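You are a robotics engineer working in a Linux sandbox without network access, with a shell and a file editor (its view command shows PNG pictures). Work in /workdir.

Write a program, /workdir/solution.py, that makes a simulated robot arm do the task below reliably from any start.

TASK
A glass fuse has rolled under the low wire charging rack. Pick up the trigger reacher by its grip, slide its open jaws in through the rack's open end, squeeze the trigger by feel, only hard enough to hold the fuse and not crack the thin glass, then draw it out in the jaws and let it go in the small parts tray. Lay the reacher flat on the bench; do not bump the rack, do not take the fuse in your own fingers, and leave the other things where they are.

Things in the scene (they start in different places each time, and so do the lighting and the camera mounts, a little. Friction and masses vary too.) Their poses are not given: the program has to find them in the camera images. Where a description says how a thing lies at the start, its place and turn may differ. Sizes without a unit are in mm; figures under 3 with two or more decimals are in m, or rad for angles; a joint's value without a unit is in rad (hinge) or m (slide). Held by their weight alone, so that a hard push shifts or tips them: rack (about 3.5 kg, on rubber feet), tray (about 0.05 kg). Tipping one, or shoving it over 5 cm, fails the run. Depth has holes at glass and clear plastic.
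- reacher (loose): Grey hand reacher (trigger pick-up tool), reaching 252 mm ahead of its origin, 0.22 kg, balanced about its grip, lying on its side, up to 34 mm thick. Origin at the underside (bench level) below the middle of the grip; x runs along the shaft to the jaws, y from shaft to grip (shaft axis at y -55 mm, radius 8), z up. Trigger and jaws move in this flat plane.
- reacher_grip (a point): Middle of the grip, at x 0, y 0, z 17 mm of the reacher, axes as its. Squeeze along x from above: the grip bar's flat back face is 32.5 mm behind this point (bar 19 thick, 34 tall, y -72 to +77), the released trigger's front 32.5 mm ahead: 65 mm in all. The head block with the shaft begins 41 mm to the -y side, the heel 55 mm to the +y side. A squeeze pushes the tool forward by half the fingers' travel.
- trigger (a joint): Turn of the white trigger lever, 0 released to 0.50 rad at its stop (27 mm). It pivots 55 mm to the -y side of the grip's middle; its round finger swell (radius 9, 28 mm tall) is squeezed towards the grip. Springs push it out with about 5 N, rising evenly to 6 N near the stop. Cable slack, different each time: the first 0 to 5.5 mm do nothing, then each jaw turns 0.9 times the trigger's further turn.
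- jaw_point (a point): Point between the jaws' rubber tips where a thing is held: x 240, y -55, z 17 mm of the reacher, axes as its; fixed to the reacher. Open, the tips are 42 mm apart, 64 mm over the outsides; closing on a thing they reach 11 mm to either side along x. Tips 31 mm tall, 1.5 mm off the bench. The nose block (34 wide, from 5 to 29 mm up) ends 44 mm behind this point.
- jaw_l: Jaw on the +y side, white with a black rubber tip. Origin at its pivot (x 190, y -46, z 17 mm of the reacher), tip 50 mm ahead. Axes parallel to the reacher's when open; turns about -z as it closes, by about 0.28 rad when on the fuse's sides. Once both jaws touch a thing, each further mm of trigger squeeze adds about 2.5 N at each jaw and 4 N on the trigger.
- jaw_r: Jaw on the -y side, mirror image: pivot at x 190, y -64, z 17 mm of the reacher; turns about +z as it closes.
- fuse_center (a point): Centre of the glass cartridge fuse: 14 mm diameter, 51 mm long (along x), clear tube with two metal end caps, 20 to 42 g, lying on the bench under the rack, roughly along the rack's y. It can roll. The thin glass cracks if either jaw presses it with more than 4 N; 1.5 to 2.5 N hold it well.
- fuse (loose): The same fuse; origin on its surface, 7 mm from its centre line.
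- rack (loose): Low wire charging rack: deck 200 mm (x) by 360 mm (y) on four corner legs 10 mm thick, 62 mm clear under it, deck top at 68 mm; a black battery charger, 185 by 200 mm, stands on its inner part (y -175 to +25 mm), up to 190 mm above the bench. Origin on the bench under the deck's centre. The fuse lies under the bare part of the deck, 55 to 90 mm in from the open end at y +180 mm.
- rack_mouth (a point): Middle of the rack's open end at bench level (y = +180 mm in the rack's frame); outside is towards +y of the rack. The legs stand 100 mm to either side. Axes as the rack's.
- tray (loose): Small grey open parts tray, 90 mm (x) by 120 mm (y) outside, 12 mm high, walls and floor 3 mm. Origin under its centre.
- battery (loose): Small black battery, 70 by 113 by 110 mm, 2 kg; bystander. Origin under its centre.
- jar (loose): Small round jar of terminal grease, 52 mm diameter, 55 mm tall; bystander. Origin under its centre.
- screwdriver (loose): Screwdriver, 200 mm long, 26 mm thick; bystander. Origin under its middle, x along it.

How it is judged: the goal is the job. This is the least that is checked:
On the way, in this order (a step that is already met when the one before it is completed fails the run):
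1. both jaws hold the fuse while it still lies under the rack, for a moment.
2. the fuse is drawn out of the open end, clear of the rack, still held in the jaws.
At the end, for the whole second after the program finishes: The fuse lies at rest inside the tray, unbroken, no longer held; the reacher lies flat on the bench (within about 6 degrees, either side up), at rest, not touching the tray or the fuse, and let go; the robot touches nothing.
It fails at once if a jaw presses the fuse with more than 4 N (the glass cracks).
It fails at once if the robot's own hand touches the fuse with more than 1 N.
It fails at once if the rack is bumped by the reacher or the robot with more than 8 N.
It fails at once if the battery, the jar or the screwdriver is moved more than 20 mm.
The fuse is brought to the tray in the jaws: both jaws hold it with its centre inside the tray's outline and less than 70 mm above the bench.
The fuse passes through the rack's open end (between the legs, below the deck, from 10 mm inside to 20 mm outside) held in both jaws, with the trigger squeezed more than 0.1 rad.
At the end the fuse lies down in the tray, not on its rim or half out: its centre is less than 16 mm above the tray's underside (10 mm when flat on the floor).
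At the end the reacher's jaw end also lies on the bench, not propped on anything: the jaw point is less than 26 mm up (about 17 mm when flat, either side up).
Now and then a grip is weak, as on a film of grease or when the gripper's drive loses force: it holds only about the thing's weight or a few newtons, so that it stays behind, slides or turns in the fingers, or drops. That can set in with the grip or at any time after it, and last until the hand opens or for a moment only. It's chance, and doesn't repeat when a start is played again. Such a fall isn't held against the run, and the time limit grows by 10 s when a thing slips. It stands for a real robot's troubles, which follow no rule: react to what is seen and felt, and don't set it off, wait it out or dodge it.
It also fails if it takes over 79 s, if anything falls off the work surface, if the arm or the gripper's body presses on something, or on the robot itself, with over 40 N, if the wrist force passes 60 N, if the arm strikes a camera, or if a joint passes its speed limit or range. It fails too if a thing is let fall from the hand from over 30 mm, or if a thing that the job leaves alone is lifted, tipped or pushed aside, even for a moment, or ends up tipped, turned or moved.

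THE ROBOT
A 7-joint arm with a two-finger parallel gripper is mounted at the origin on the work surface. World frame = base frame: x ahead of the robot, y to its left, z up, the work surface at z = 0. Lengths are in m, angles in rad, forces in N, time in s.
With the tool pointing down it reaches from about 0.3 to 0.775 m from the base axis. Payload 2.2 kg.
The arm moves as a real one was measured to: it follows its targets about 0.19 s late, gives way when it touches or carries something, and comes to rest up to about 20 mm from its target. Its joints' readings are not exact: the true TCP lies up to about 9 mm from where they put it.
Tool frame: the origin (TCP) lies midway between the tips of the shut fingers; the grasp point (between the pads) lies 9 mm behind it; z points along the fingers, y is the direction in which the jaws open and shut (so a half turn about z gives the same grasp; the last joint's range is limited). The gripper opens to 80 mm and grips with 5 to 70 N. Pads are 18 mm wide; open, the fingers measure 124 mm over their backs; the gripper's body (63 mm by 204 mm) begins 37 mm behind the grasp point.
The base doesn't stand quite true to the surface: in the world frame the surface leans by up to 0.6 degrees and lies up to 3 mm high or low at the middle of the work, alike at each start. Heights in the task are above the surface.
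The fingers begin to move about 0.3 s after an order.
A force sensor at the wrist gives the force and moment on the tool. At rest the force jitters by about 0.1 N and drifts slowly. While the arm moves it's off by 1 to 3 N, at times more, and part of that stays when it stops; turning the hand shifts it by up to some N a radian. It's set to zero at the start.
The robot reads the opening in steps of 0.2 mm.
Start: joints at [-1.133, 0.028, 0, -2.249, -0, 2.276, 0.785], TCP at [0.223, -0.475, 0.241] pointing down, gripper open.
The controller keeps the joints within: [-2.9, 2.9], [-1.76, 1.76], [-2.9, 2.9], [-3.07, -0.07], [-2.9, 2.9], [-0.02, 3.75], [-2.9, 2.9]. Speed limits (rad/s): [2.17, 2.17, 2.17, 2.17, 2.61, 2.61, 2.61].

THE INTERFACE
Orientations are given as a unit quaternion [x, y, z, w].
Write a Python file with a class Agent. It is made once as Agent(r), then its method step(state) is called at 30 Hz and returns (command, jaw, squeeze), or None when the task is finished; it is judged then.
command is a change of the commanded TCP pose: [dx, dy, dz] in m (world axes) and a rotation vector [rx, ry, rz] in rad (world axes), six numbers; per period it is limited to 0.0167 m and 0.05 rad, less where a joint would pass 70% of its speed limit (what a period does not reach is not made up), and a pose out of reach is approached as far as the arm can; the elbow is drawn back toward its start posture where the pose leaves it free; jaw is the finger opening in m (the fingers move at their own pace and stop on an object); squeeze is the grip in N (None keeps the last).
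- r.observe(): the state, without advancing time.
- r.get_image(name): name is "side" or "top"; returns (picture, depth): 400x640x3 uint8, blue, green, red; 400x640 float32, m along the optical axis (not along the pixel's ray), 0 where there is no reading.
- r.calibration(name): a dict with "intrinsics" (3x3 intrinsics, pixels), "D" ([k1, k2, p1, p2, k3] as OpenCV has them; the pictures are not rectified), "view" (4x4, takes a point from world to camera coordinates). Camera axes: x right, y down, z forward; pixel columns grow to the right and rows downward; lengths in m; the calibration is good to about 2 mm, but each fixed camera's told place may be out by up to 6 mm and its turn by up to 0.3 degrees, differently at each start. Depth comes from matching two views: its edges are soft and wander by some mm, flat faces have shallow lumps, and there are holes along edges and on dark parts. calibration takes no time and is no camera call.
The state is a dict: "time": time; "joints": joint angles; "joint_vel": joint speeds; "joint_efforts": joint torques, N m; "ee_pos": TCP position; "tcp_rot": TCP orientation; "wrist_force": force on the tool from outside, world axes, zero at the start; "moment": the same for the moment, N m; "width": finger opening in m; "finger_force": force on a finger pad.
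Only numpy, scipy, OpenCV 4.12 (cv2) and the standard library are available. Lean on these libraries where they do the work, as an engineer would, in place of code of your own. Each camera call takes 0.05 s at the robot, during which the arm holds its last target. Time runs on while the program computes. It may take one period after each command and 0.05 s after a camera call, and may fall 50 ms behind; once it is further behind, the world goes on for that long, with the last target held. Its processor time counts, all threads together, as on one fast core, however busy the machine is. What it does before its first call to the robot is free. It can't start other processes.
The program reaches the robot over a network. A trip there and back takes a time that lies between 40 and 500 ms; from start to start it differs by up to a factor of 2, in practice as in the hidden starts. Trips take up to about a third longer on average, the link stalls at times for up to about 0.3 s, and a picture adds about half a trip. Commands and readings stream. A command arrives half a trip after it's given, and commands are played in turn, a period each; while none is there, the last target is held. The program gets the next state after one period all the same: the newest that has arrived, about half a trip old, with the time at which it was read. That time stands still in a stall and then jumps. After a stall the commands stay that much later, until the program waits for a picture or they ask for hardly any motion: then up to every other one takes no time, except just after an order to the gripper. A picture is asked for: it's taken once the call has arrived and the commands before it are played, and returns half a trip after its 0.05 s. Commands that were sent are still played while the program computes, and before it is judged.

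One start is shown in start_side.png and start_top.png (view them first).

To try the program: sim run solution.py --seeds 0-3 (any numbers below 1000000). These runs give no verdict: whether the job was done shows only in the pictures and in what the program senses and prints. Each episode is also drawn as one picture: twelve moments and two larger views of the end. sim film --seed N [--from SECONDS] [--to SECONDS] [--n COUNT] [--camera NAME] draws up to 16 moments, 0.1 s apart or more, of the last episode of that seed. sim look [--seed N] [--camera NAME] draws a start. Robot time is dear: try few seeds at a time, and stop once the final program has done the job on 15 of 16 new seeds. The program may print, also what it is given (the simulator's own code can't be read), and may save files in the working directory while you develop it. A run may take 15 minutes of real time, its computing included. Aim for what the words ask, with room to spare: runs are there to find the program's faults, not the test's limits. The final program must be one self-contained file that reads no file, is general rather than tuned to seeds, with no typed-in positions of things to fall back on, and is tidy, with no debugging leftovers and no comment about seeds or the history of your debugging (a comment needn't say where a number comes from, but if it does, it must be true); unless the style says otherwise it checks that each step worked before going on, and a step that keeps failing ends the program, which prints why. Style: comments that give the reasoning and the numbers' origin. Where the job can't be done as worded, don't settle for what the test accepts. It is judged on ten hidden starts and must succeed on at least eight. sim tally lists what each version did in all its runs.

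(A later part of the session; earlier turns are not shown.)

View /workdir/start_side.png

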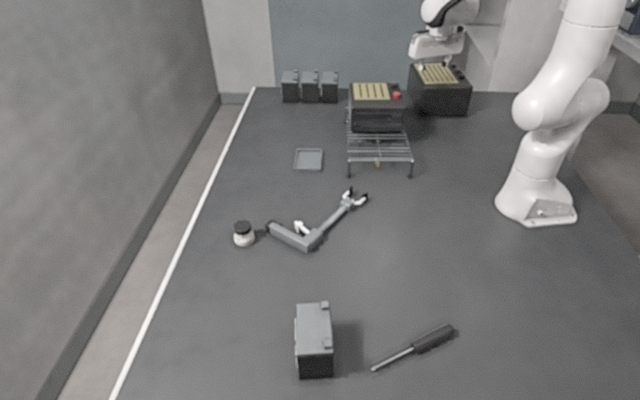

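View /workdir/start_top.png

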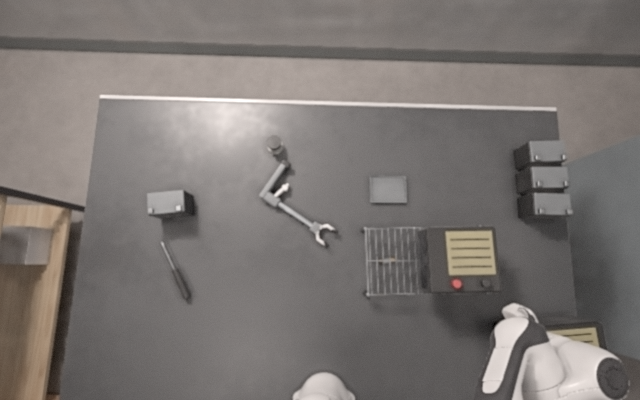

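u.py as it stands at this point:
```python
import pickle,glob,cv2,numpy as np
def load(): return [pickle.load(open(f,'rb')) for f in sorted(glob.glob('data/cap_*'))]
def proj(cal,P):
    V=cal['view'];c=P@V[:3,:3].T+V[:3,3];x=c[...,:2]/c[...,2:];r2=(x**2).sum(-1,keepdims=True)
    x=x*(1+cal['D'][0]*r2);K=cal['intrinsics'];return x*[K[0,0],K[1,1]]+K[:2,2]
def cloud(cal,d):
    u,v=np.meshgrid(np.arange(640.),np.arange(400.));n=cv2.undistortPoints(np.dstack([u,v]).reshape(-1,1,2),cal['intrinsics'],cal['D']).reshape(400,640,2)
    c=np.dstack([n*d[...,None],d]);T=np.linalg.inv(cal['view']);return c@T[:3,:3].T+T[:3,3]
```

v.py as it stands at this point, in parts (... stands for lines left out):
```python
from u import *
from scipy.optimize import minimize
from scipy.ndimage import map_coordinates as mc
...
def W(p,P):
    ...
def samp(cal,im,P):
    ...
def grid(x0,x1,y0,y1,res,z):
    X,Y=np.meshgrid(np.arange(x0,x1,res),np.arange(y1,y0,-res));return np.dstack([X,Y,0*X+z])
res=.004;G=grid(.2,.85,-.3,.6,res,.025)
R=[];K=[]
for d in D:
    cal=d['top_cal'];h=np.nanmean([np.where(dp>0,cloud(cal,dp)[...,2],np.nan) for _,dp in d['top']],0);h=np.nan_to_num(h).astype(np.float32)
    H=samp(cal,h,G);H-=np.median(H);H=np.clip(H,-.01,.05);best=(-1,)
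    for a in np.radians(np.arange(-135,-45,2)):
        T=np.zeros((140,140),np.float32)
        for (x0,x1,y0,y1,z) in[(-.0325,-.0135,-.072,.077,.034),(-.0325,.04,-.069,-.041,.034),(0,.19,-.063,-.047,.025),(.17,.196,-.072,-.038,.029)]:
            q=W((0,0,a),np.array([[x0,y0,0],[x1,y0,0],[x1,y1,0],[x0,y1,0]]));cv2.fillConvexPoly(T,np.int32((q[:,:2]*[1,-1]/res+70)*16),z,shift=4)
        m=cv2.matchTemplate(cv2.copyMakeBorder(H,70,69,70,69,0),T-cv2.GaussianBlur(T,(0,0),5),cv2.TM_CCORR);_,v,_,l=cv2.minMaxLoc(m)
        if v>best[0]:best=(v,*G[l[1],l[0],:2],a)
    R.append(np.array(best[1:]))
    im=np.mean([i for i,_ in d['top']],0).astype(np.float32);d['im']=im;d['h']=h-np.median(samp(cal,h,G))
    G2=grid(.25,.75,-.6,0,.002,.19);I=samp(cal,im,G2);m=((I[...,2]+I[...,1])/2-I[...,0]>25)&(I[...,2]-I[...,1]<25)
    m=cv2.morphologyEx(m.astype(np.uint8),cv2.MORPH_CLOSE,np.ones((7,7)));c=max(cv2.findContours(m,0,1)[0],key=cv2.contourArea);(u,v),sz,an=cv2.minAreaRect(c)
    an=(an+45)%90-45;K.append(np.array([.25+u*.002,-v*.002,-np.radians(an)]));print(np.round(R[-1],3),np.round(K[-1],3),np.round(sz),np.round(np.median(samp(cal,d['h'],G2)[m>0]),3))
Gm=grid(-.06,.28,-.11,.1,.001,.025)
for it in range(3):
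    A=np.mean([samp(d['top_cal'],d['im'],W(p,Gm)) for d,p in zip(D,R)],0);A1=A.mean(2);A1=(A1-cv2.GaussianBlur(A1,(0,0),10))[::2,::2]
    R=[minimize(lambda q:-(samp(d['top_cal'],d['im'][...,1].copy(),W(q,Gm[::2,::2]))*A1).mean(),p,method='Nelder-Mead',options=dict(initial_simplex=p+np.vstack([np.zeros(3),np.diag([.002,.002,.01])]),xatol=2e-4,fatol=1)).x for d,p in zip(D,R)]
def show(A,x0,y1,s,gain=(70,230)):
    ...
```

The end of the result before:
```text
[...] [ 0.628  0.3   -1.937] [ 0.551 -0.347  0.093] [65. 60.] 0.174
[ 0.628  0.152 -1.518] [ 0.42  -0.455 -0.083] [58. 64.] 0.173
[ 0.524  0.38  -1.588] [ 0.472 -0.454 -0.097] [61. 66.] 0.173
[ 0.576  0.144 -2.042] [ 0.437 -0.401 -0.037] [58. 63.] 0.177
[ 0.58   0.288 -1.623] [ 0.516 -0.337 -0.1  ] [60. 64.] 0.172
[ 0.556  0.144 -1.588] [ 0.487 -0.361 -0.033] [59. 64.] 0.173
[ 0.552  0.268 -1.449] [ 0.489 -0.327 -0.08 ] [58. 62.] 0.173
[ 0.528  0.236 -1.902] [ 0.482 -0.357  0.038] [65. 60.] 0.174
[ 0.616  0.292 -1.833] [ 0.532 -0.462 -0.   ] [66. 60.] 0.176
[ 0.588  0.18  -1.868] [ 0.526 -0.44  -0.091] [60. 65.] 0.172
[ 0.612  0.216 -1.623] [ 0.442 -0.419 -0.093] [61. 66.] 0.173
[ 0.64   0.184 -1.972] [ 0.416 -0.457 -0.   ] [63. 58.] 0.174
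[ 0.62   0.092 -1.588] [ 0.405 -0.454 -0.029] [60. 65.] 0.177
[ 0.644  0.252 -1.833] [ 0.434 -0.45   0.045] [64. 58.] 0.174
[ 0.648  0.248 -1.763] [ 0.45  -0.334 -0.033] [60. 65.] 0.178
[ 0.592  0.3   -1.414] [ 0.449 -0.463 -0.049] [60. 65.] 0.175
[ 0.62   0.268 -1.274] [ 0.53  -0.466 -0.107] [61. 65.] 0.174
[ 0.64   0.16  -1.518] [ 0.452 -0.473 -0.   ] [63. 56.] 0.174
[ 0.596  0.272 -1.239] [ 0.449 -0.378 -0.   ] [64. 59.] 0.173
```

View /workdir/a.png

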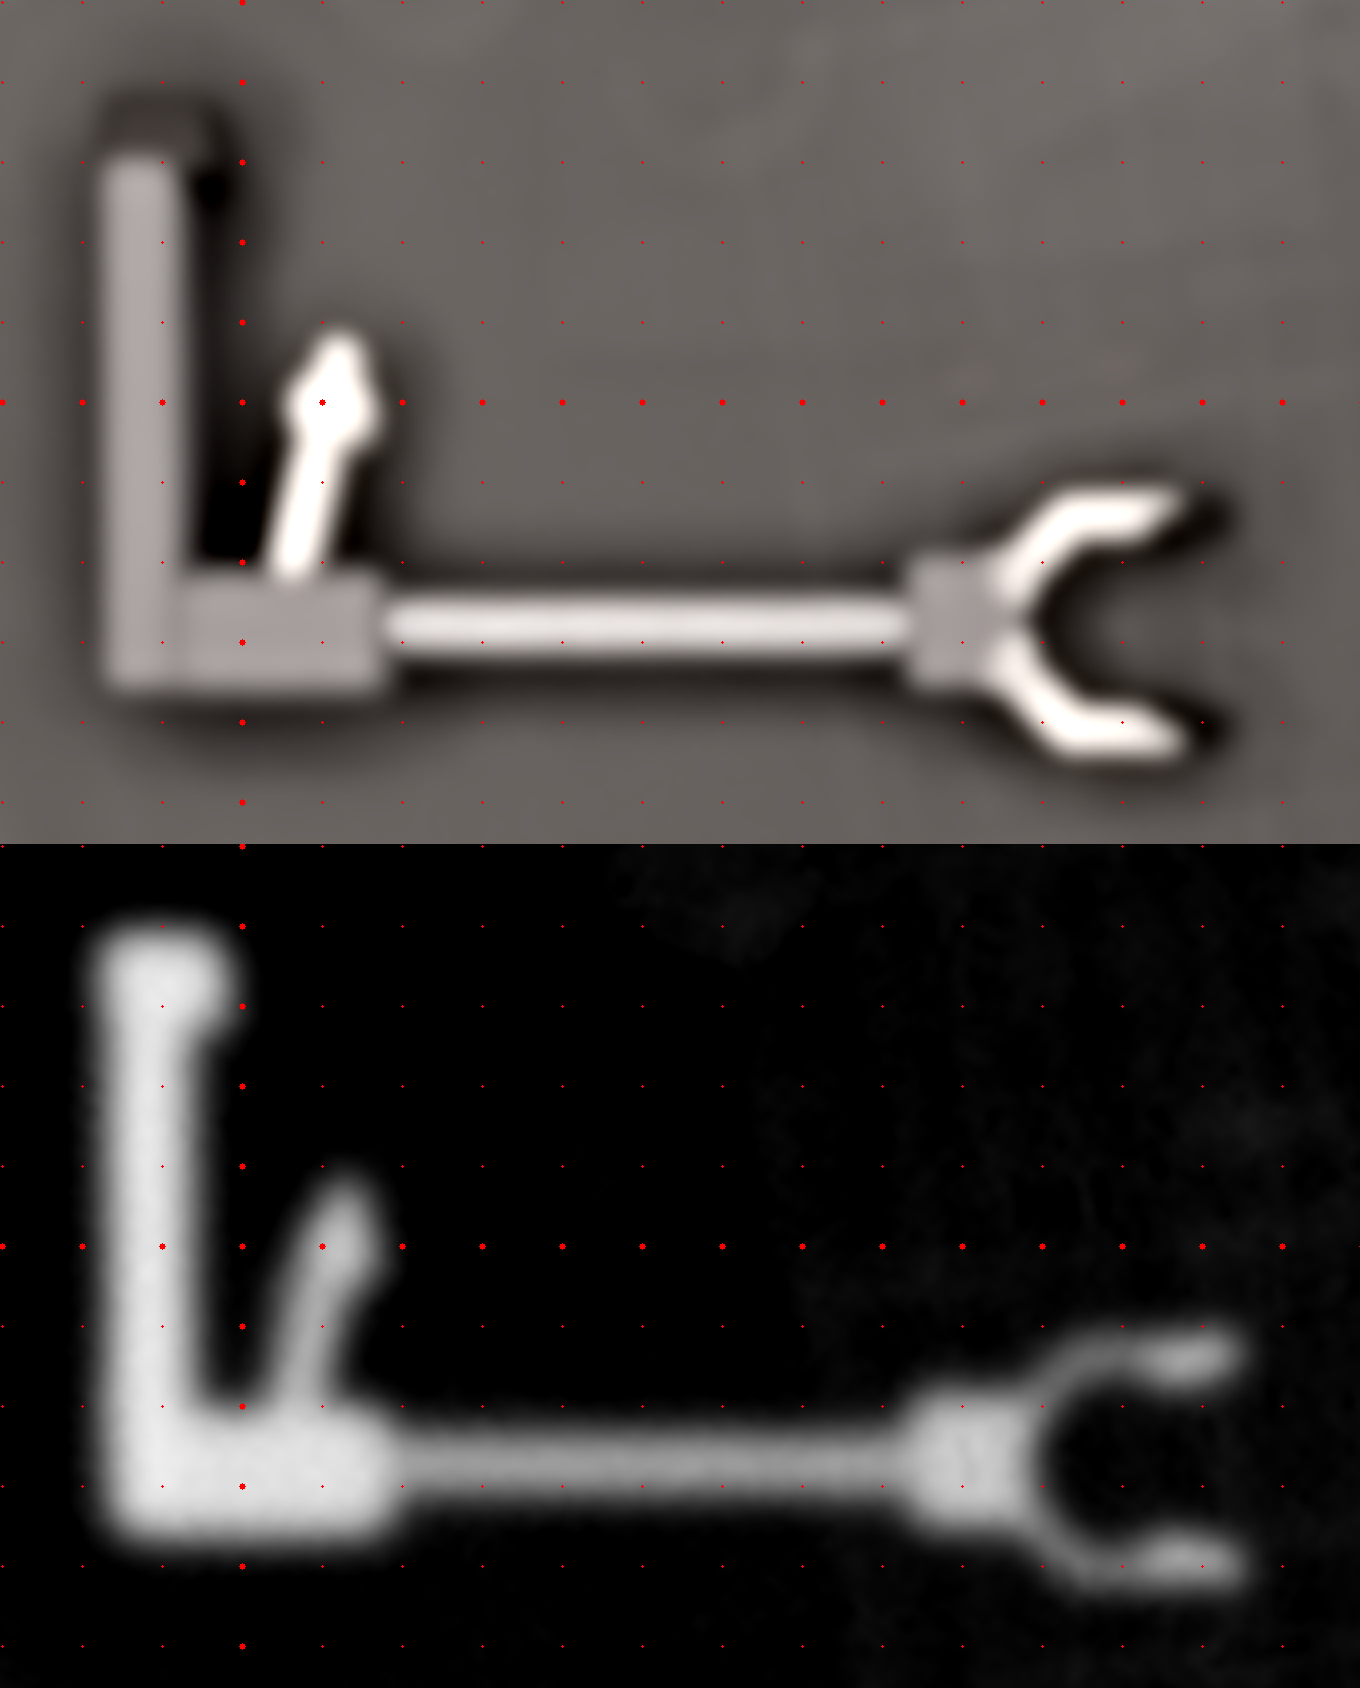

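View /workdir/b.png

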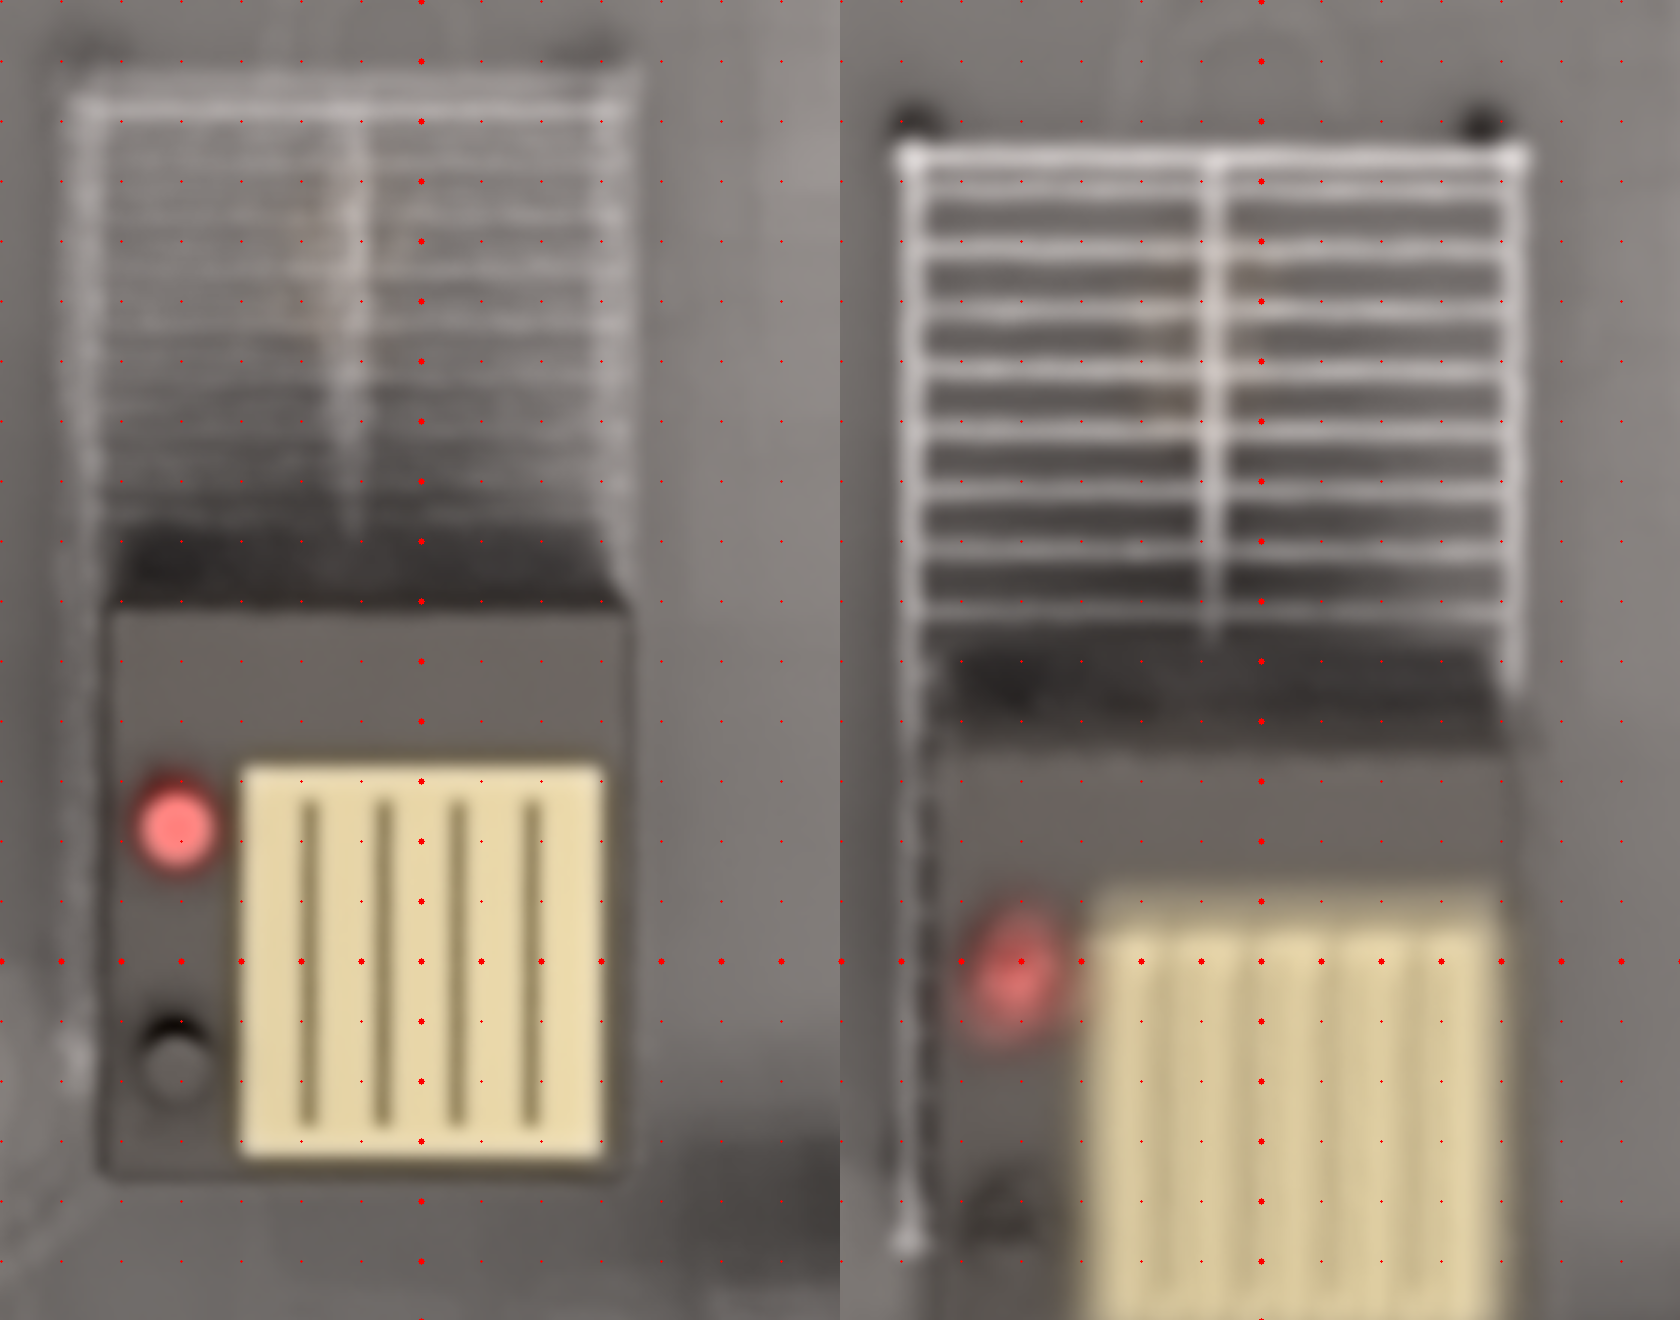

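```bash
cd /workdir; cat >> u.py <<'E'
def W(p,P):
    c,s=np.cos(p[2]),np.sin(p[2]);return np.stack([p[0]+c*P[...,0]-s*P[...,1],p[1]+s*P[...,0]+c*P[...,1],P[...,2]],-1)
def samp(cal,im,P):
    uv=proj(cal,P).astype(np.float32);return cv2.remap(im,uv[...,0],uv[...,1],cv2.INTER_CUBIC)
def grid(x0,x1,y0,y1,res,z):
    X,Y=np.meshgrid(np.arange(x0,x1,res),np.arange(y1,y0,-res));return np.dstack([X,Y,0*X+z])
def tile(T,n):
    T=list(T)+[T[0]*0]*(-len(T)%n);return np.vstack([np.hstack(T[i:i+n]) for i in range(0,len(T),n)])
E
cat > v.py <<'E'
from u import *
D=load();R,K=pickle.load(open('RK.pkl','rb'))
T=[]
for i in (13,19,20,16,22,9):
    d=D[i];G=W(K[i],grid(-.05,.26,.08,.36,.001,.007))
    a=samp(d['top_cal'],d['top'][0][0],G)
    T+=[a,cv2.morphologyEx(a,cv2.MORPH_OPEN,np.ones((13,1))),samp(d['side_cal'],d['side'][0][0],G)]
cv2.imwrite('a.png',tile(T,6))
T=[]
for i,d in enumerate(D):
    G=W(K[i],grid(-.075,.045,.14,.27,.001,.007))
    for n in('top','side'):
        a=samp(d[n+'_cal'],np.mean([x for x,_ in d[n][:1]],0).astype(np.float32),G);w=a[...,2]-a[...,0];w-=np.median(w)
        T+=[a.clip(0,255).astype(np.uint8),np.dstack([np.clip(w*6+50,0,255)]*3).astype(np.uint8)]
cv2.imwrite('b.png',tile(T,16))
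E
python3 v.py
```

View /workdir/a.png

View /workdir/b.png

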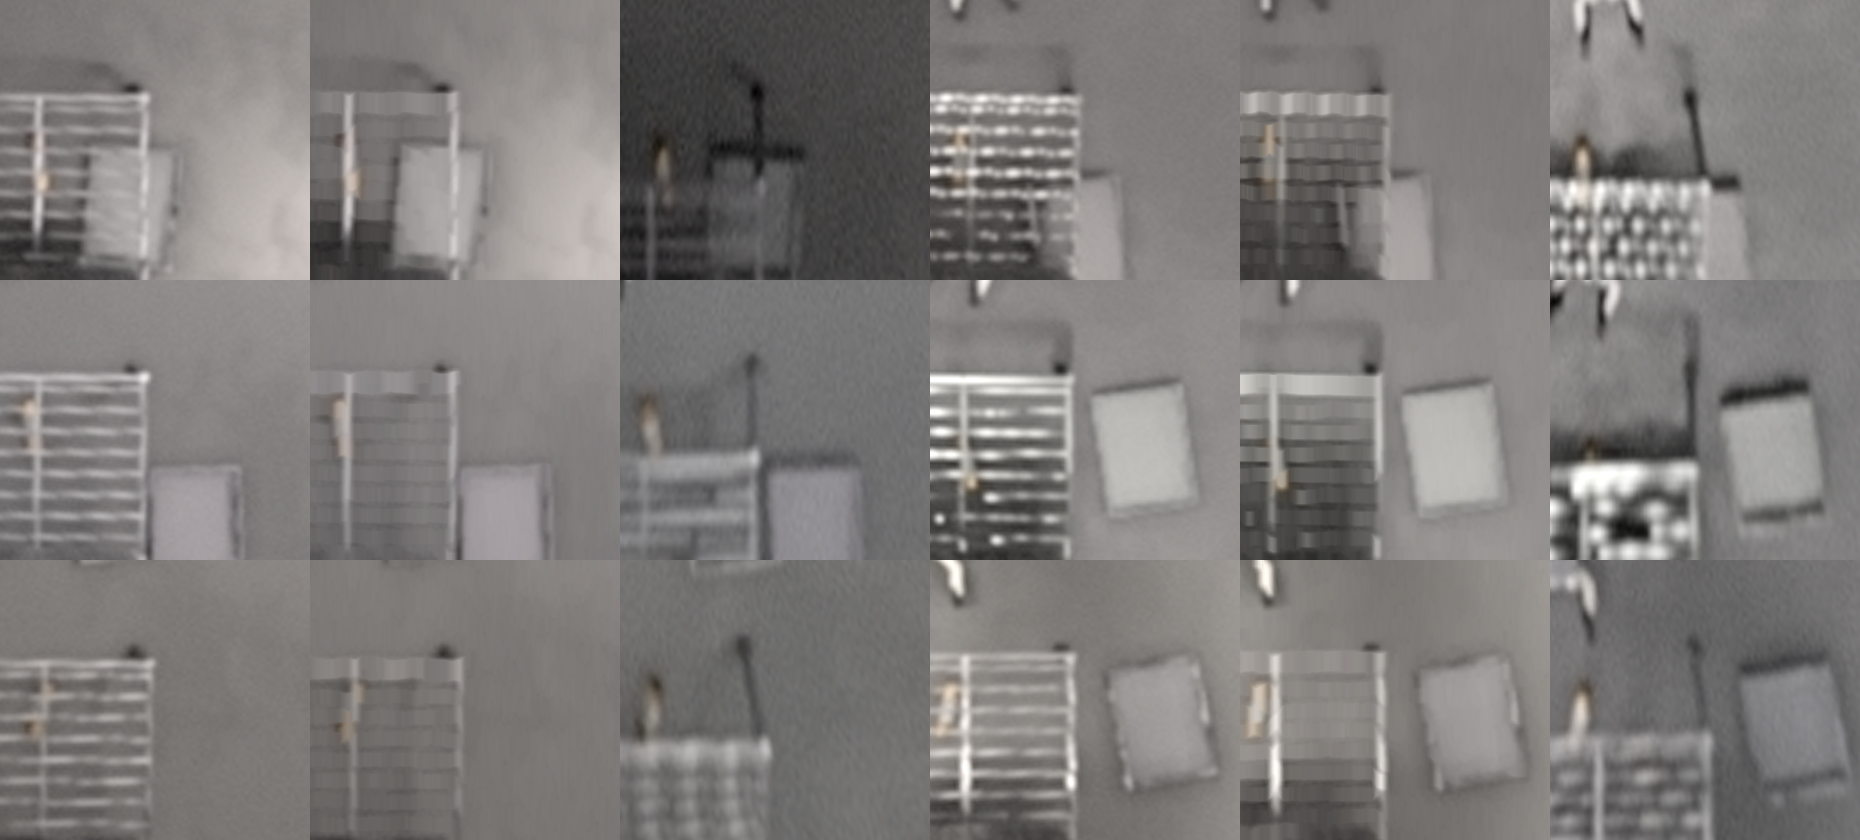

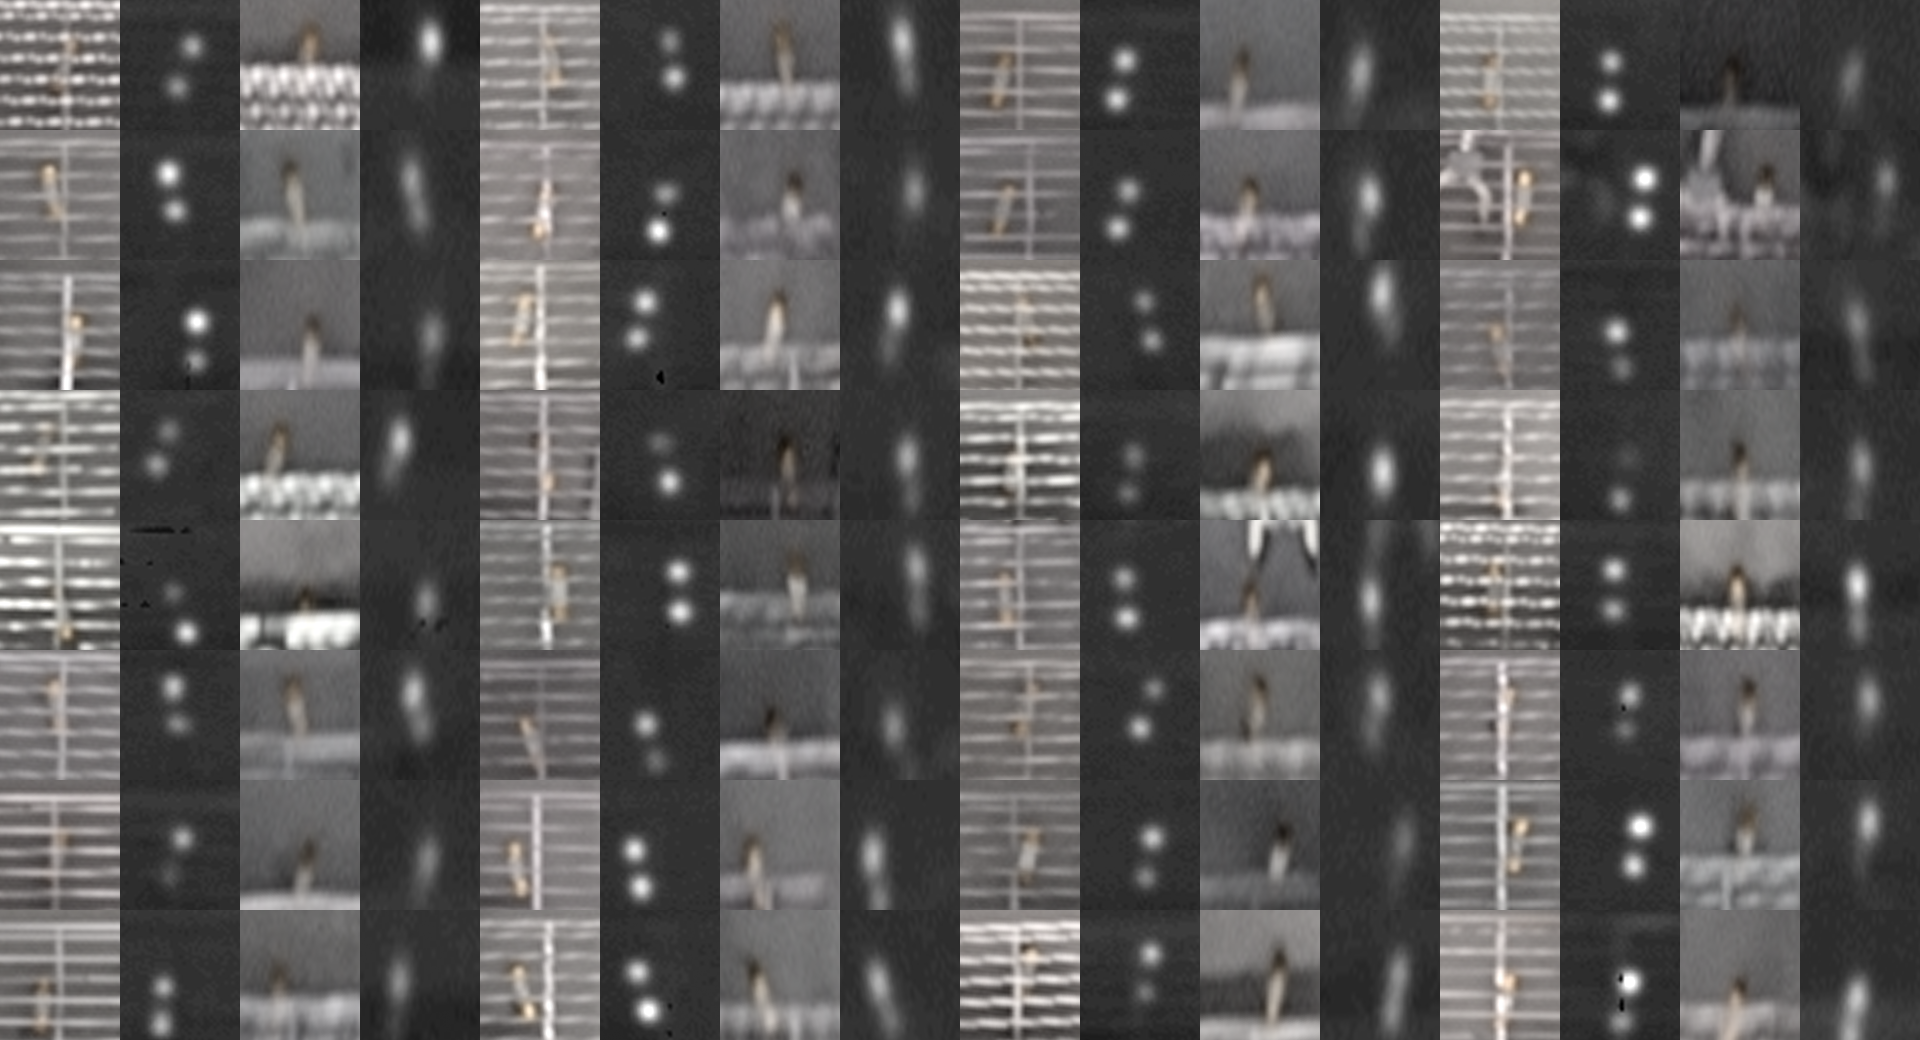

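```bash
cd /workdir; cat > p1_vision.py <<'E'
import cv2
import numpy as np
from scipy.optimize import minimize
from scipy.spatial.transform import Rotation

cv2.setNumThreads(1)    # all threads' processor time is charged, so more of them gain nothing

MM = 1e-3
DT = 1 / 30


class Failure(Exception):
    """A step did not work; the message says why."""


# ---------------------------------------------------------------- poses (4x4 matrices)

def pose(x=0.0, y=0.0, z=0.0, yaw=0.0, pitch=0.0):
    """A positive pitch puts the x axis nose down."""
    T = np.eye(4)
    T[:3, :3] = Rotation.from_euler("ZY", [yaw, pitch]).as_matrix()
    T[:3, 3] = x, y, z
    return T


def apply(T, points):
    return np.asarray(points) @ T[:3, :3].T + T[:3, 3]


def yaw_of(T):
    return np.arctan2(T[1, 0], T[0, 0])


def wrap(angle, period=2 * np.pi):
    return (angle + period / 2) % period - period / 2


def corners(x0, x1, y0, y1, z0, z1):
    """Corners in m of a box given in mm."""
    return np.array([(x, y, z) for x in (x0, x1) for y in (y0, y1) for z in (z0, z1)]) * MM


def lattice(x0, x1, y0, y1, step, z=0.0):
    """Points of a level grid; rows run along y, columns along x."""
    x, y = np.meshgrid(np.arange(x0, x1 + step / 2, step), np.arange(y0, y1 + step / 2, step))
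    return np.dstack([x, y, np.full_like(x, z)])


def stroke(*path, step=3.0):
    """Points in m, about `step` mm apart, along a polyline given in mm."""
    path = np.array(path, float)
    return np.vstack([np.linspace(a, b, int(np.linalg.norm(b - a) / step) + 2)
                      for a, b in zip(path, path[1:])]) * MM


# ---------------------------------------------------------------- shapes
# Sizes are the task's; those it leaves out were measured in rectified, averaged top pictures.

# Boxes (x0, x1, y0, y1, z0, z1 in mm) in the reacher's frame.
REACHER_BOXES = [(-32.5, -13.5, -72, 77, 0, 34),    # grip bar
                 (-32.5, -3, 55, 77, 0, 34),        # heel
                 (-32.5, 37, -72, -41, 0, 34),      # head block
                 (12, 32, -41, 15, 3, 31),          # trigger
                 (37, 167, -63, -47, 9, 25),        # shaft
                 (167, 196, -72, -38, 5, 29),       # nose block
                 (200, 252, -34, -23, 1.5, 32.5),   # jaws, open
                 (200, 252, -87, -76, 1.5, 32.5)]
JAW_POINT = np.array([240, -55, 17]) * MM
# Boxes in the rack's frame.
RACK_DECK = (-104, 104, -184, 184, 62, 68)
RACK_CHARGER = (-93, 93, -175, 25, 68, 190)
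RACK_LEGS = [(x - 7, x + 7, y - 7, y + 7, 0, 62) for x in (-100, 100) for y in (-180, 180)]
RACK_MOUTH = 0.180
LABEL_CENTRE = np.array([17, -94, 175]) * MM        # the yellow label on the charger
FUSE_RADIUS = 0.007
CAP_OFFSET = 0.0195                                 # from the fuse's centre to the middle of a cap
TRAY_HALF = np.array([0.045, 0.060])
# The part of the bench that is searched: all that the reacher can be worked in.
BENCH = (0.22, 0.86, -0.56, 0.66)


class Ridges:
    """Bright lines of a thing, each as centre points with a darker flank on either side."""

    def __init__(self, *lines):
        self.centre, self.left, self.right = (np.empty((0, 3)) for _ in range(3))
        for flank, *path in lines:
            for a, b in zip(path, path[1:]):
                normal = np.cross([0, 0, 1], np.subtract(b, a))
                side = normal / np.linalg.norm(normal) * flank * MM
                points = stroke(a, b)
                self.centre = np.vstack([self.centre, points])
                self.left = np.vstack([self.left, points + side])
                self.right = np.vstack([self.right, points - side])
        self.points = np.stack([self.centre, self.left, self.right])


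def jaw_lines(turn):
    """The two white jaws as ridge lines, each closed by `turn` about its pivot."""
    arm = apply(pose(yaw=-turn), [(4, 4, 0), (18, 18, 0), (40, 19, 0)])
    return [(9, *[(190 + x, -55 + s * (9 + y), 22) for x, y, _ in arm]) for s in (1, -1)]


SHAFT_LINE = (12, (42, -55, 20), (162, -55, 20))
REACHER_RIDGES = Ridges((14, (-23, -36, 32), (-23, 54, 32)),     # grip bar
                        (10, (13, -38, 24), (26, 14, 24)),       # trigger
                        SHAFT_LINE, *jaw_lines(0.0))
RACK_RIDGES = Ridges(*[(8, (x, 50, 65), (x, 178, 65)) for x in (-100, 0, 100)],
                     *[(9, (-95, y, 66), (95, y, 66)) for y in (70, 90, 110, 130, 150)])


# ---------------------------------------------------------------- cameras

class Camera:
    def __init__(self, robot, name):
        self.robot, self.name = robot, name
        cal = robot.calibration(name)
        self.K, self.D, self.view = (np.array(cal[k], float) for k in ("intrinsics", "D", "view"))
        to_world = np.linalg.inv(self.view)
        self.origin = to_world[:3, 3]
        pixels = lattice(0, 639, 0, 399, 1.0)[..., :2].reshape(-1, 1, 2)
        flat = cv2.undistortPoints(pixels, self.K, self.D).reshape(400, 640, 2)
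        self.rays = (np.dstack([flat, np.ones((400, 640))]) @ to_world[:3, :3].T).astype(np.float32)

    def project(self, points):
        """Pixels of world points (cv2.projectPoints spends most of its time on a Jacobian)."""
        c = apply(self.view, points)
        x, y = c[..., 0] / c[..., 2], c[..., 1] / c[..., 2]
        k1, k2, p1, p2, k3 = self.D
        r2 = x * x + y * y
        radial = 1 + r2 * (k1 + r2 * (k2 + r2 * k3))
        u = x * radial + 2 * p1 * x * y + p2 * (r2 + 2 * x * x)
        v = y * radial + 2 * p2 * x * y + p1 * (r2 + 2 * y * y)
        return np.stack([self.K[0, 0] * u + self.K[0, 2], self.K[1, 1] * v + self.K[1, 2]], -1)

    def shoot(self):
        return Picture(self, *self.robot.get_image(self.name))


class Picture:
    def __init__(self, camera, bgr, depth):
        self.camera, self.depth = camera, depth
        self.bgr = bgr.astype(np.float32)
        # In logarithms a contrast is the same in dim and in bright light.
        self.grey = np.log(self.bgr.mean(2) + 10)
        # Red minus blue: the brass caps and the label are the only warm things on the bench.
        self.warm = self.bgr[..., 2] - self.bgr[..., 0]
        self._cloud = None

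    def sample(self, channel, points):
        """Values of a channel at world points shaped (rows, columns, 3)."""
        pixels = self.camera.project(points).astype(np.float32)
        return cv2.remap(channel, pixels, None, cv2.INTER_LINEAR, borderMode=cv2.BORDER_REPLICATE)

    def cloud(self):
        """World point of each pixel; holes lie on the bench. Depth is out by up to 1 %,
        differently in each picture, so it is scaled to put the bench at z = 0."""
        if self._cloud is None:
            rays, origin = self.camera.rays, self.camera.origin.astype(np.float32)
            level = -origin[2] / np.minimum(rays[..., 2], -0.01)
            rows = rays[::6, ::6].reshape(-1, 3)
            hit = origin + rows * level[::6, ::6].reshape(-1, 1)
            ratio = (self.depth / level)[::6, ::6].ravel()
            inside = ((hit[:, :2] > BENCH[::2]) & (hit[:, :2] < BENCH[1::2])).all(1) & (ratio > 0)
            fit = np.array([0, 0, 0, np.median(ratio[inside])])
            terms = np.c_[rows, np.ones(len(rows))]
            for band in (0.015, 0.007):
                flat = inside & (abs(ratio - terms @ fit) < band)
                fit = np.linalg.lstsq(terms[flat], ratio[flat], rcond=None)[0]
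            fit = fit.astype(np.float32)
            depth = np.where(self.depth > 0, self.depth / (rays @ fit[:3] + fit[3]), level)
            self._cloud = origin + rays * depth[..., None]
        return self._cloud

    def height(self):
        return np.ascontiguousarray(self.cloud()[..., 2])

    def cover(self, *placed):
        """Mask of the pixels covered by boxes, given as (pose, boxes) pairs."""
        mask = np.zeros(self.depth.shape, np.uint8)
        for T, boxes in placed:
            for box in boxes:
                pixels = self.camera.project(apply(T, corners(*box))).round().astype(np.int32)
                cv2.fillConvexPoly(mask, cv2.convexHull(pixels), 1)
        return mask


# ---------------------------------------------------------------- finding things

def polish(score, steps):
    """Local maximum of score near zero; `steps` are the first trial steps of its arguments."""
    n = len(steps)
    found = minimize(lambda q: -score(q * steps), np.zeros(n), method="Nelder-Mead",
                     options=dict(initial_simplex=np.vstack([np.zeros(n), np.eye(n)]),
                                  xatol=0.05, fatol=np.inf, maxfev=200))
    return found.x * steps, -found.fun


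def ridge_contrast(picture, ridges, poses):
    """Mean contrast of the ridges for each pose; capped, so that no glint outweighs the shape."""
    points = np.stack([apply(T, ridges.points) for T in poses]).reshape(len(poses), -1, 3)
    centre, left, right = picture.sample(picture.grey, points).reshape(len(poses), 3, -1).swapaxes(0, 1)
    return (np.tanh(2 * (centre - left)) + np.tanh(2 * (centre - right))).mean(1) / 2


def fit_ridges(picture, ridges, guess, reach=0.0, pivot=(0.0, 0.0, 0.0)):
    """Slide and turn `guess` in its own plane until the ridges fit: (pose, contrast)."""
    about, back = pose(*pivot), pose(*np.negative(pivot))
    shifts = np.tile(np.eye(4), (lattice(-reach, reach, -reach, reach, 0.003).size // 3, 1, 1))
    shifts[:, :3, 3] = lattice(-reach, reach, -reach, reach, 0.003).reshape(-1, 3)
    guess = guess @ shifts[ridge_contrast(picture, ridges, guess @ shifts).argmax()]

    def moved(q):
        return guess @ about @ pose(q[0], q[1], yaw=q[2]) @ back

    q, contrast = polish(lambda q: ridge_contrast(picture, ridges, [moved(q)])[0], [0.002, 0.002, 0.02])
    return moved(q), contrast


def find_rack(top):
    """The label gives a first pose, the deck's wires a closer one."""
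    step = 0.002
    grid = lattice(*BENCH[:2], -0.65, 0.1, step, LABEL_CENTRE[2])
    blue, green, red = cv2.split(top.sample(top.bgr, grid))
    yellow = (green - blue > 0.12 * green + 5) & (red - green < 0.15 * red)
    yellow = cv2.morphologyEx(yellow.astype(np.uint8), cv2.MORPH_CLOSE, np.ones((7, 7)))
    outlines = cv2.findContours(yellow, cv2.RETR_EXTERNAL, cv2.CHAIN_APPROX_NONE)[0]
    for outline in sorted(outlines, key=cv2.contourArea, reverse=True)[:3]:
        (u, v), size, angle = cv2.minAreaRect(outline)
        if not 0.10 < min(size) * step <= max(size) * step < 0.15:      # the label is 120 by 130 mm
            continue
        centre = grid[0, 0] + (u * step, v * step, 0)
        yaw = wrap(np.radians(angle), np.pi / 2)
        fits = [fit_ridges(top, RACK_RIDGES, pose(*centre, yaw + turn) @ pose(*-LABEL_CENTRE),
                           0.003, (0, 0.11, 0)) for turn in (-0.03, 0.0, 0.03)]
        rack, contrast = max(fits, key=lambda fit: fit[1])
        if contrast > 0.08:
            return rack
    raise Failure("the rack is not to be seen")


def find_reacher(top, rack):
    """The reacher on the bench: its outline in the heights, then its ridges in the picture."""
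    step, half = 0.005, 52
    height = top.height()
    unknown = cv2.dilate(top.cover((rack, [RACK_DECK])) | (height > 0.05), np.ones((5, 5)))
    height = np.where(unknown, np.float32(0.004), np.clip(height, 0, 0.03))
    grid = lattice(*BENCH, step, 0.025)
    plan = top.sample(height, grid)
    found = []
    for yaw in np.radians(np.arange(0, 360, 5)):
        shape = np.zeros((2 * half + 1,) * 2, np.float32)
        for box in REACHER_BOXES:
            outline = apply(pose(yaw=yaw), corners(*box))[:, :2] / step + half
            cv2.fillConvexPoly(shape, cv2.convexHull(np.int32(outline * 16)), box[5] / 34, shift=4)
        shape -= cv2.GaussianBlur(shape, (0, 0), 3)
        match = cv2.filter2D(plan, -1, shape, borderType=cv2.BORDER_REPLICATE)
        _, value, _, (u, v) = cv2.minMaxLoc(match)
        found.append((value, *grid[v, u, :2], yaw))
    fits = [fit_ridges(top, REACHER_RIDGES, pose(x, y, yaw=yaw), 0.006, (0.08, -0.04, 0))
            for _, x, y, yaw in sorted(found, reverse=True)[:3]]
    reacher, contrast = max(fits, key=lambda fit: fit[1])
    if contrast < 0.25:
        raise Failure("the reacher is not to be seen lying on the bench")
    return reacher


def find_fuse(top, frame, region, turns):
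    """Two warm dots a fuse's length apart in `region` of the plane `frame`, at one of `turns`
    to its x axis: (pose, the dots' strength in grey levels)."""
    warm = cv2.GaussianBlur(top.warm, (0, 0), 1.0) - cv2.medianBlur(
        np.uint8(np.clip(top.warm + 100, 0, 255)), 15) + np.float32(100)
    warm -= cv2.blur(warm, (15, 15))
    step, border = 0.002, 11
    x0, x1, y0, y1 = region
    grid = lattice(x0 - border * step, x1 + border * step, y0 - border * step, y1 + border * step, step)
    plan = np.maximum(top.sample(warm, apply(frame, grid)), 0)
    rows, columns = np.subtract(plan.shape, 2 * border)
    found = []
    for turn in turns:
        du, dv = np.round(np.array([np.cos(turn), np.sin(turn)]) * CAP_OFFSET / step).astype(int)
        one, other = (plan[border + s * dv:, border + s * du:][:rows, :columns] for s in (1, -1))
        _, value, _, (u, v) = cv2.minMaxLoc(one * other)
        found.append((value, *grid[v + border, u + border, :2], turn))
    _, x, y, turn = max(found)
    caps = np.array([[(CAP_OFFSET, 0, 0), (-CAP_OFFSET, 0, 0)]])

    def moved(q):
        return frame @ pose(x + q[0], y + q[1], yaw=turn + q[2])

    q, strength = polish(lambda q: np.sqrt(np.maximum(top.sample(warm, apply(moved(q), caps)), 0).prod()),
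                         [0.002, 0.002, 0.08])
    return moved(q), strength


def find_tray(pictures, rack, reacher):
    """The tray is too low for the depth and its grey varies, so it is found as a rectangle of
    edges. An edge counts for a pose, bare bench against it, and what is hidden counts nothing."""
    step = 0.003
    grid = lattice(*BENCH, step, 0.008)
    views = []
    for picture in pictures:
        hidden = picture.cover((rack, [RACK_DECK, RACK_CHARGER] + RACK_LEGS), (reacher, REACHER_BOXES))
        hidden |= cv2.blur(picture.height(), (3, 3)) > 0.022
        seen = 1 - picture.sample(cv2.dilate(hidden, np.ones((5, 5))).astype(np.float32), grid)
        plan = cv2.GaussianBlur(picture.sample(picture.grey, grid), (0, 0), 0.7)
        gx, gy = cv2.Sobel(plan, -1, 1, 0), cv2.Sobel(plan, -1, 0, 1)
        views.append((gx, gy, seen, 3 * np.median(np.hypot(gx, gy))))
    half, found = 28, []
    for yaw in np.radians(np.arange(-90, 90, 5)):
        total = 0
        for axis in (0, 1):
            normal, along = pose(yaw=yaw)[:2, axis], pose(yaw=yaw)[:2, 1 - axis]
            nx, ny = normal.tolist()
            evidence = 0
            for gx, gy, seen, noise in views:
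                edge = cv2.blur((gx * nx + gy * ny) ** 2, (3, 3))
                evidence = evidence + seen * (edge / (edge + noise ** 2) - 0.4)
            walls = np.zeros((2 * half + 1,) * 2, np.float32)
            for side in (1, -1):
                ends = [side * normal * (TRAY_HALF[axis] - MM) + s * along * TRAY_HALF[1 - axis] for s in (1, -1)]
                a, b = np.int32((np.array(ends) / step + half) * 16).tolist()
                cv2.line(walls, a, b, 1.0, 1, shift=4)
            walls *= 4 * TRAY_HALF[1 - axis] / TRAY_HALF.sum() / 4 / walls.sum()
            total = total + cv2.filter2D(evidence, -1, cv2.GaussianBlur(walls, (0, 0), 0.8))
        _, value, _, (u, v) = cv2.minMaxLoc(total)
        found.append((value, *grid[v, u, :2], yaw))
    value, x, y, yaw = max(found)
    return pose(x, y, yaw=yaw), value
E
cat > tv.py <<'E'
from u import load,tile
from p1_vision import *
import time
class R:
    def __init__(s,d): s.d=d
    def calibration(s,n): return s.d[n+'_cal']
    def get_image(s,n): return s.d[n][1]
T=[]
for i,d in enumerate(load()):
    t=[time.time()];r=R(d);top,side=[Camera(r,n).shoot() for n in('top','side')];t.append(time.time())
    rack=find_rack(top);t.append(time.time());re=find_reacher(top,rack);t.append(time.time())
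    f,st=find_fuse(top,rack@pose(z=.007),(-.085,.085,.06,.16),np.radians(np.arange(45,136,6)));t.append(time.time())
    tr,v=find_tray([top,side],rack,re);t.append(time.time())
    fr=np.linalg.inv(rack)@f
    rs,cs=fit_ridges(side,REACHER_RIDGES,re,.012,(.08,-.04,0))
    c=top.cloud().reshape(-1,3);c=apply(np.linalg.inv(re),c[(c[:,2]>.045)&(c[:,2]<.13)]);dd=np.hypot(np.maximum(abs(c[:,0])-.102,0),np.maximum(abs(c[:,1])-.0315,0));k=np.argsort(dd)[3]
    print(i,'rack %.2f re %.2f'%(ridge_contrast(top,RACK_RIDGES,[rack])[0],ridge_contrast(top,REACHER_RIDGES,[re])[0]),'side %.2f'%cs,np.round((rs-re)[:2,3]*1e3),'fuse %.1f'%st,np.round(fr[:2,3]*1e3),round(np.degrees(yaw_of(fr))),'tray %.2f'%v,np.round(tr[:2,3],2),'clear',round(dd[k]*1e3),np.round(c[k]*1e3),np.round(np.diff(t),2))
    im=cv2.resize(top.bgr.astype(np.uint8),None,fx=2,fy=2,interpolation=cv2.INTER_CUBIC)
    for P,col in((apply(rack,RACK_RIDGES.centre[::3]),(255,0,0)),(apply(re,REACHER_RIDGES.centre),(0,0,255)),(apply(f,stroke((-25,0,0),(25,0,0))),(0,255,0)),(apply(tr,stroke((-45,-60,8),(45,-60,8),(45,60,8),(-45,60,8),(-45,-60,8),step=8)),(0,255,255))):
        for u,v in top.camera.project(P)*2+.5: im[int(round(v)),int(round(u))]=col
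    T.append(im[290:560,440:920])
cv2.imwrite('a.png',tile(T[:32],4))
E
python3 tv.py
```

View /workdir/a.png

```text
0 rack 0.70 re 0.80 side 0.60 [-0.  5.] fuse 11.3 [  5. 114.] 71 tray 0.94 [ 0.72 -0.05] clear 39 [-139.   45.   93.] [0.07 0.02 0.16 0.01 0.24]
1 rack 0.45 re 0.78 side 0.69 [-6. -1.] fuse 12.3 [ 12. 123.] 99 tray 0.86 [ 0.63 -0.05] clear 109 [ -5. 141.  73.] [0.06 0.02 0.16 0.01 0.24]
2 rack 0.44 re 0.81 side 0.54 [-2. -2.] fuse 17.3 [-17. 104.] 80 tray 0.96 [ 0.67 -0.06] clear 128 [-77. 160.  47.] [0.05 0.02 0.16 0.01 0.23]
3 rack 0.38 re 0.82 side 0.72 [  1. -11.] fuse 17.0 [ -9. 104.] 87 tray 0.74 [ 0.68 -0.15] clear 41 [-133.   58.   55.] [0.05 0.02 0.15 0.01 0.23]
4 rack 0.36 re 0.82 side 0.60 [1. 4.] fuse 18.3 [ -9. 123.] 100 tray 0.97 [ 0.69 -0.12] clear 0 [-94.   7.  56.] [0.05 0.02 0.16 0.01 0.24]
5 rack 0.32 re 0.81 side 0.77 [2. 4.] fuse 16.1 [  2. 102.] 81 tray 0.79 [ 0.67 -0.11] clear 66 [39. 97. 47.] [0.05 0.02 0.16 0.01 0.24]
6 rack 0.41 re 0.86 side 0.68 [-0. -1.] fuse 13.7 [-18. 103.] 78 tray 0.92 [ 0.59 -0.03] clear 69 [-169.  -48.   48.] [0.05 0.02 0.16 0.01 0.24]
7 rack 0.38 re 0.78 side 0.67 [-0.  0.] fuse 23.9 [ 18. 111.] 83 tray 0.97 [ 0.71 -0.03] clear 44 [146. -12.  47.] [0.05 0.02 0.17 0.01 0.25]
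8 rack 0.56 re 0.84 side 0.76 [-8. -9.] fuse 17.4 [ 16. 102.] 88 tray 1.00 [ 0.69 -0.08] clear 109 [-105.  141.   66.] [0.05 0.02 0.16 0.01 0.25]
9 rack 0.46 re 0.80 side 0.70 [ 8. -6.] fuse 16.1 [-15. 122.] 77 tray 0.74 [ 0.65 -0.18] clear 69 [-170.   46.   45.] [0.06 0.02 0.17 0.02 0.26]
10 rack 0.57 re 0.85 side 0.64 [-6.  7.] fuse 10.4 [ 10. 122.] 102 tray 0.91 [ 0.61 -0.08] clear 0 [-102.   13.   66.] [0.05 0.02 0.18 0.02 0.27]
11 rack 0.28 re 0.83 side 0.65 [-1.  5.] fuse 11.2 [-2. 94.] 97 tray 0.93 [ 0.66 -0.08] clear 82 [-140.  104.   82.] [0.06 0.02 0.17 0.02 0.25]
12 rack 0.63 re 0.77 side 0.69 [-8. -6.] fuse 8.8 [-16. 122.] 73 tray 0.91 [ 0.71 -0.07] clear 58 [-140.  -75.   66.] [0.05 0.02 0.17 0.01 0.26]
13 rack 0.44 re 0.83 side 0.79 [ 3. -7.] fuse 10.2 [  5. 109.] 106 tray 0.37 [0.63 0.44] clear 0 [-98. -11.  66.] [0.05 0.02 0.18 0.02 0.26]
Traceback (most recent call last):
  File "/workdir/tv.py", line 11, in <module>
    rack=find_rack(top);t.append(time.time());re=find_reacher(top,rack);t.append(time.time())
  File "/workdir/p1_vision.py", line 239, in find_rack
    raise Failure("the rack is not to be seen")
p1_vision.Failure: the rack is not to be seen
```

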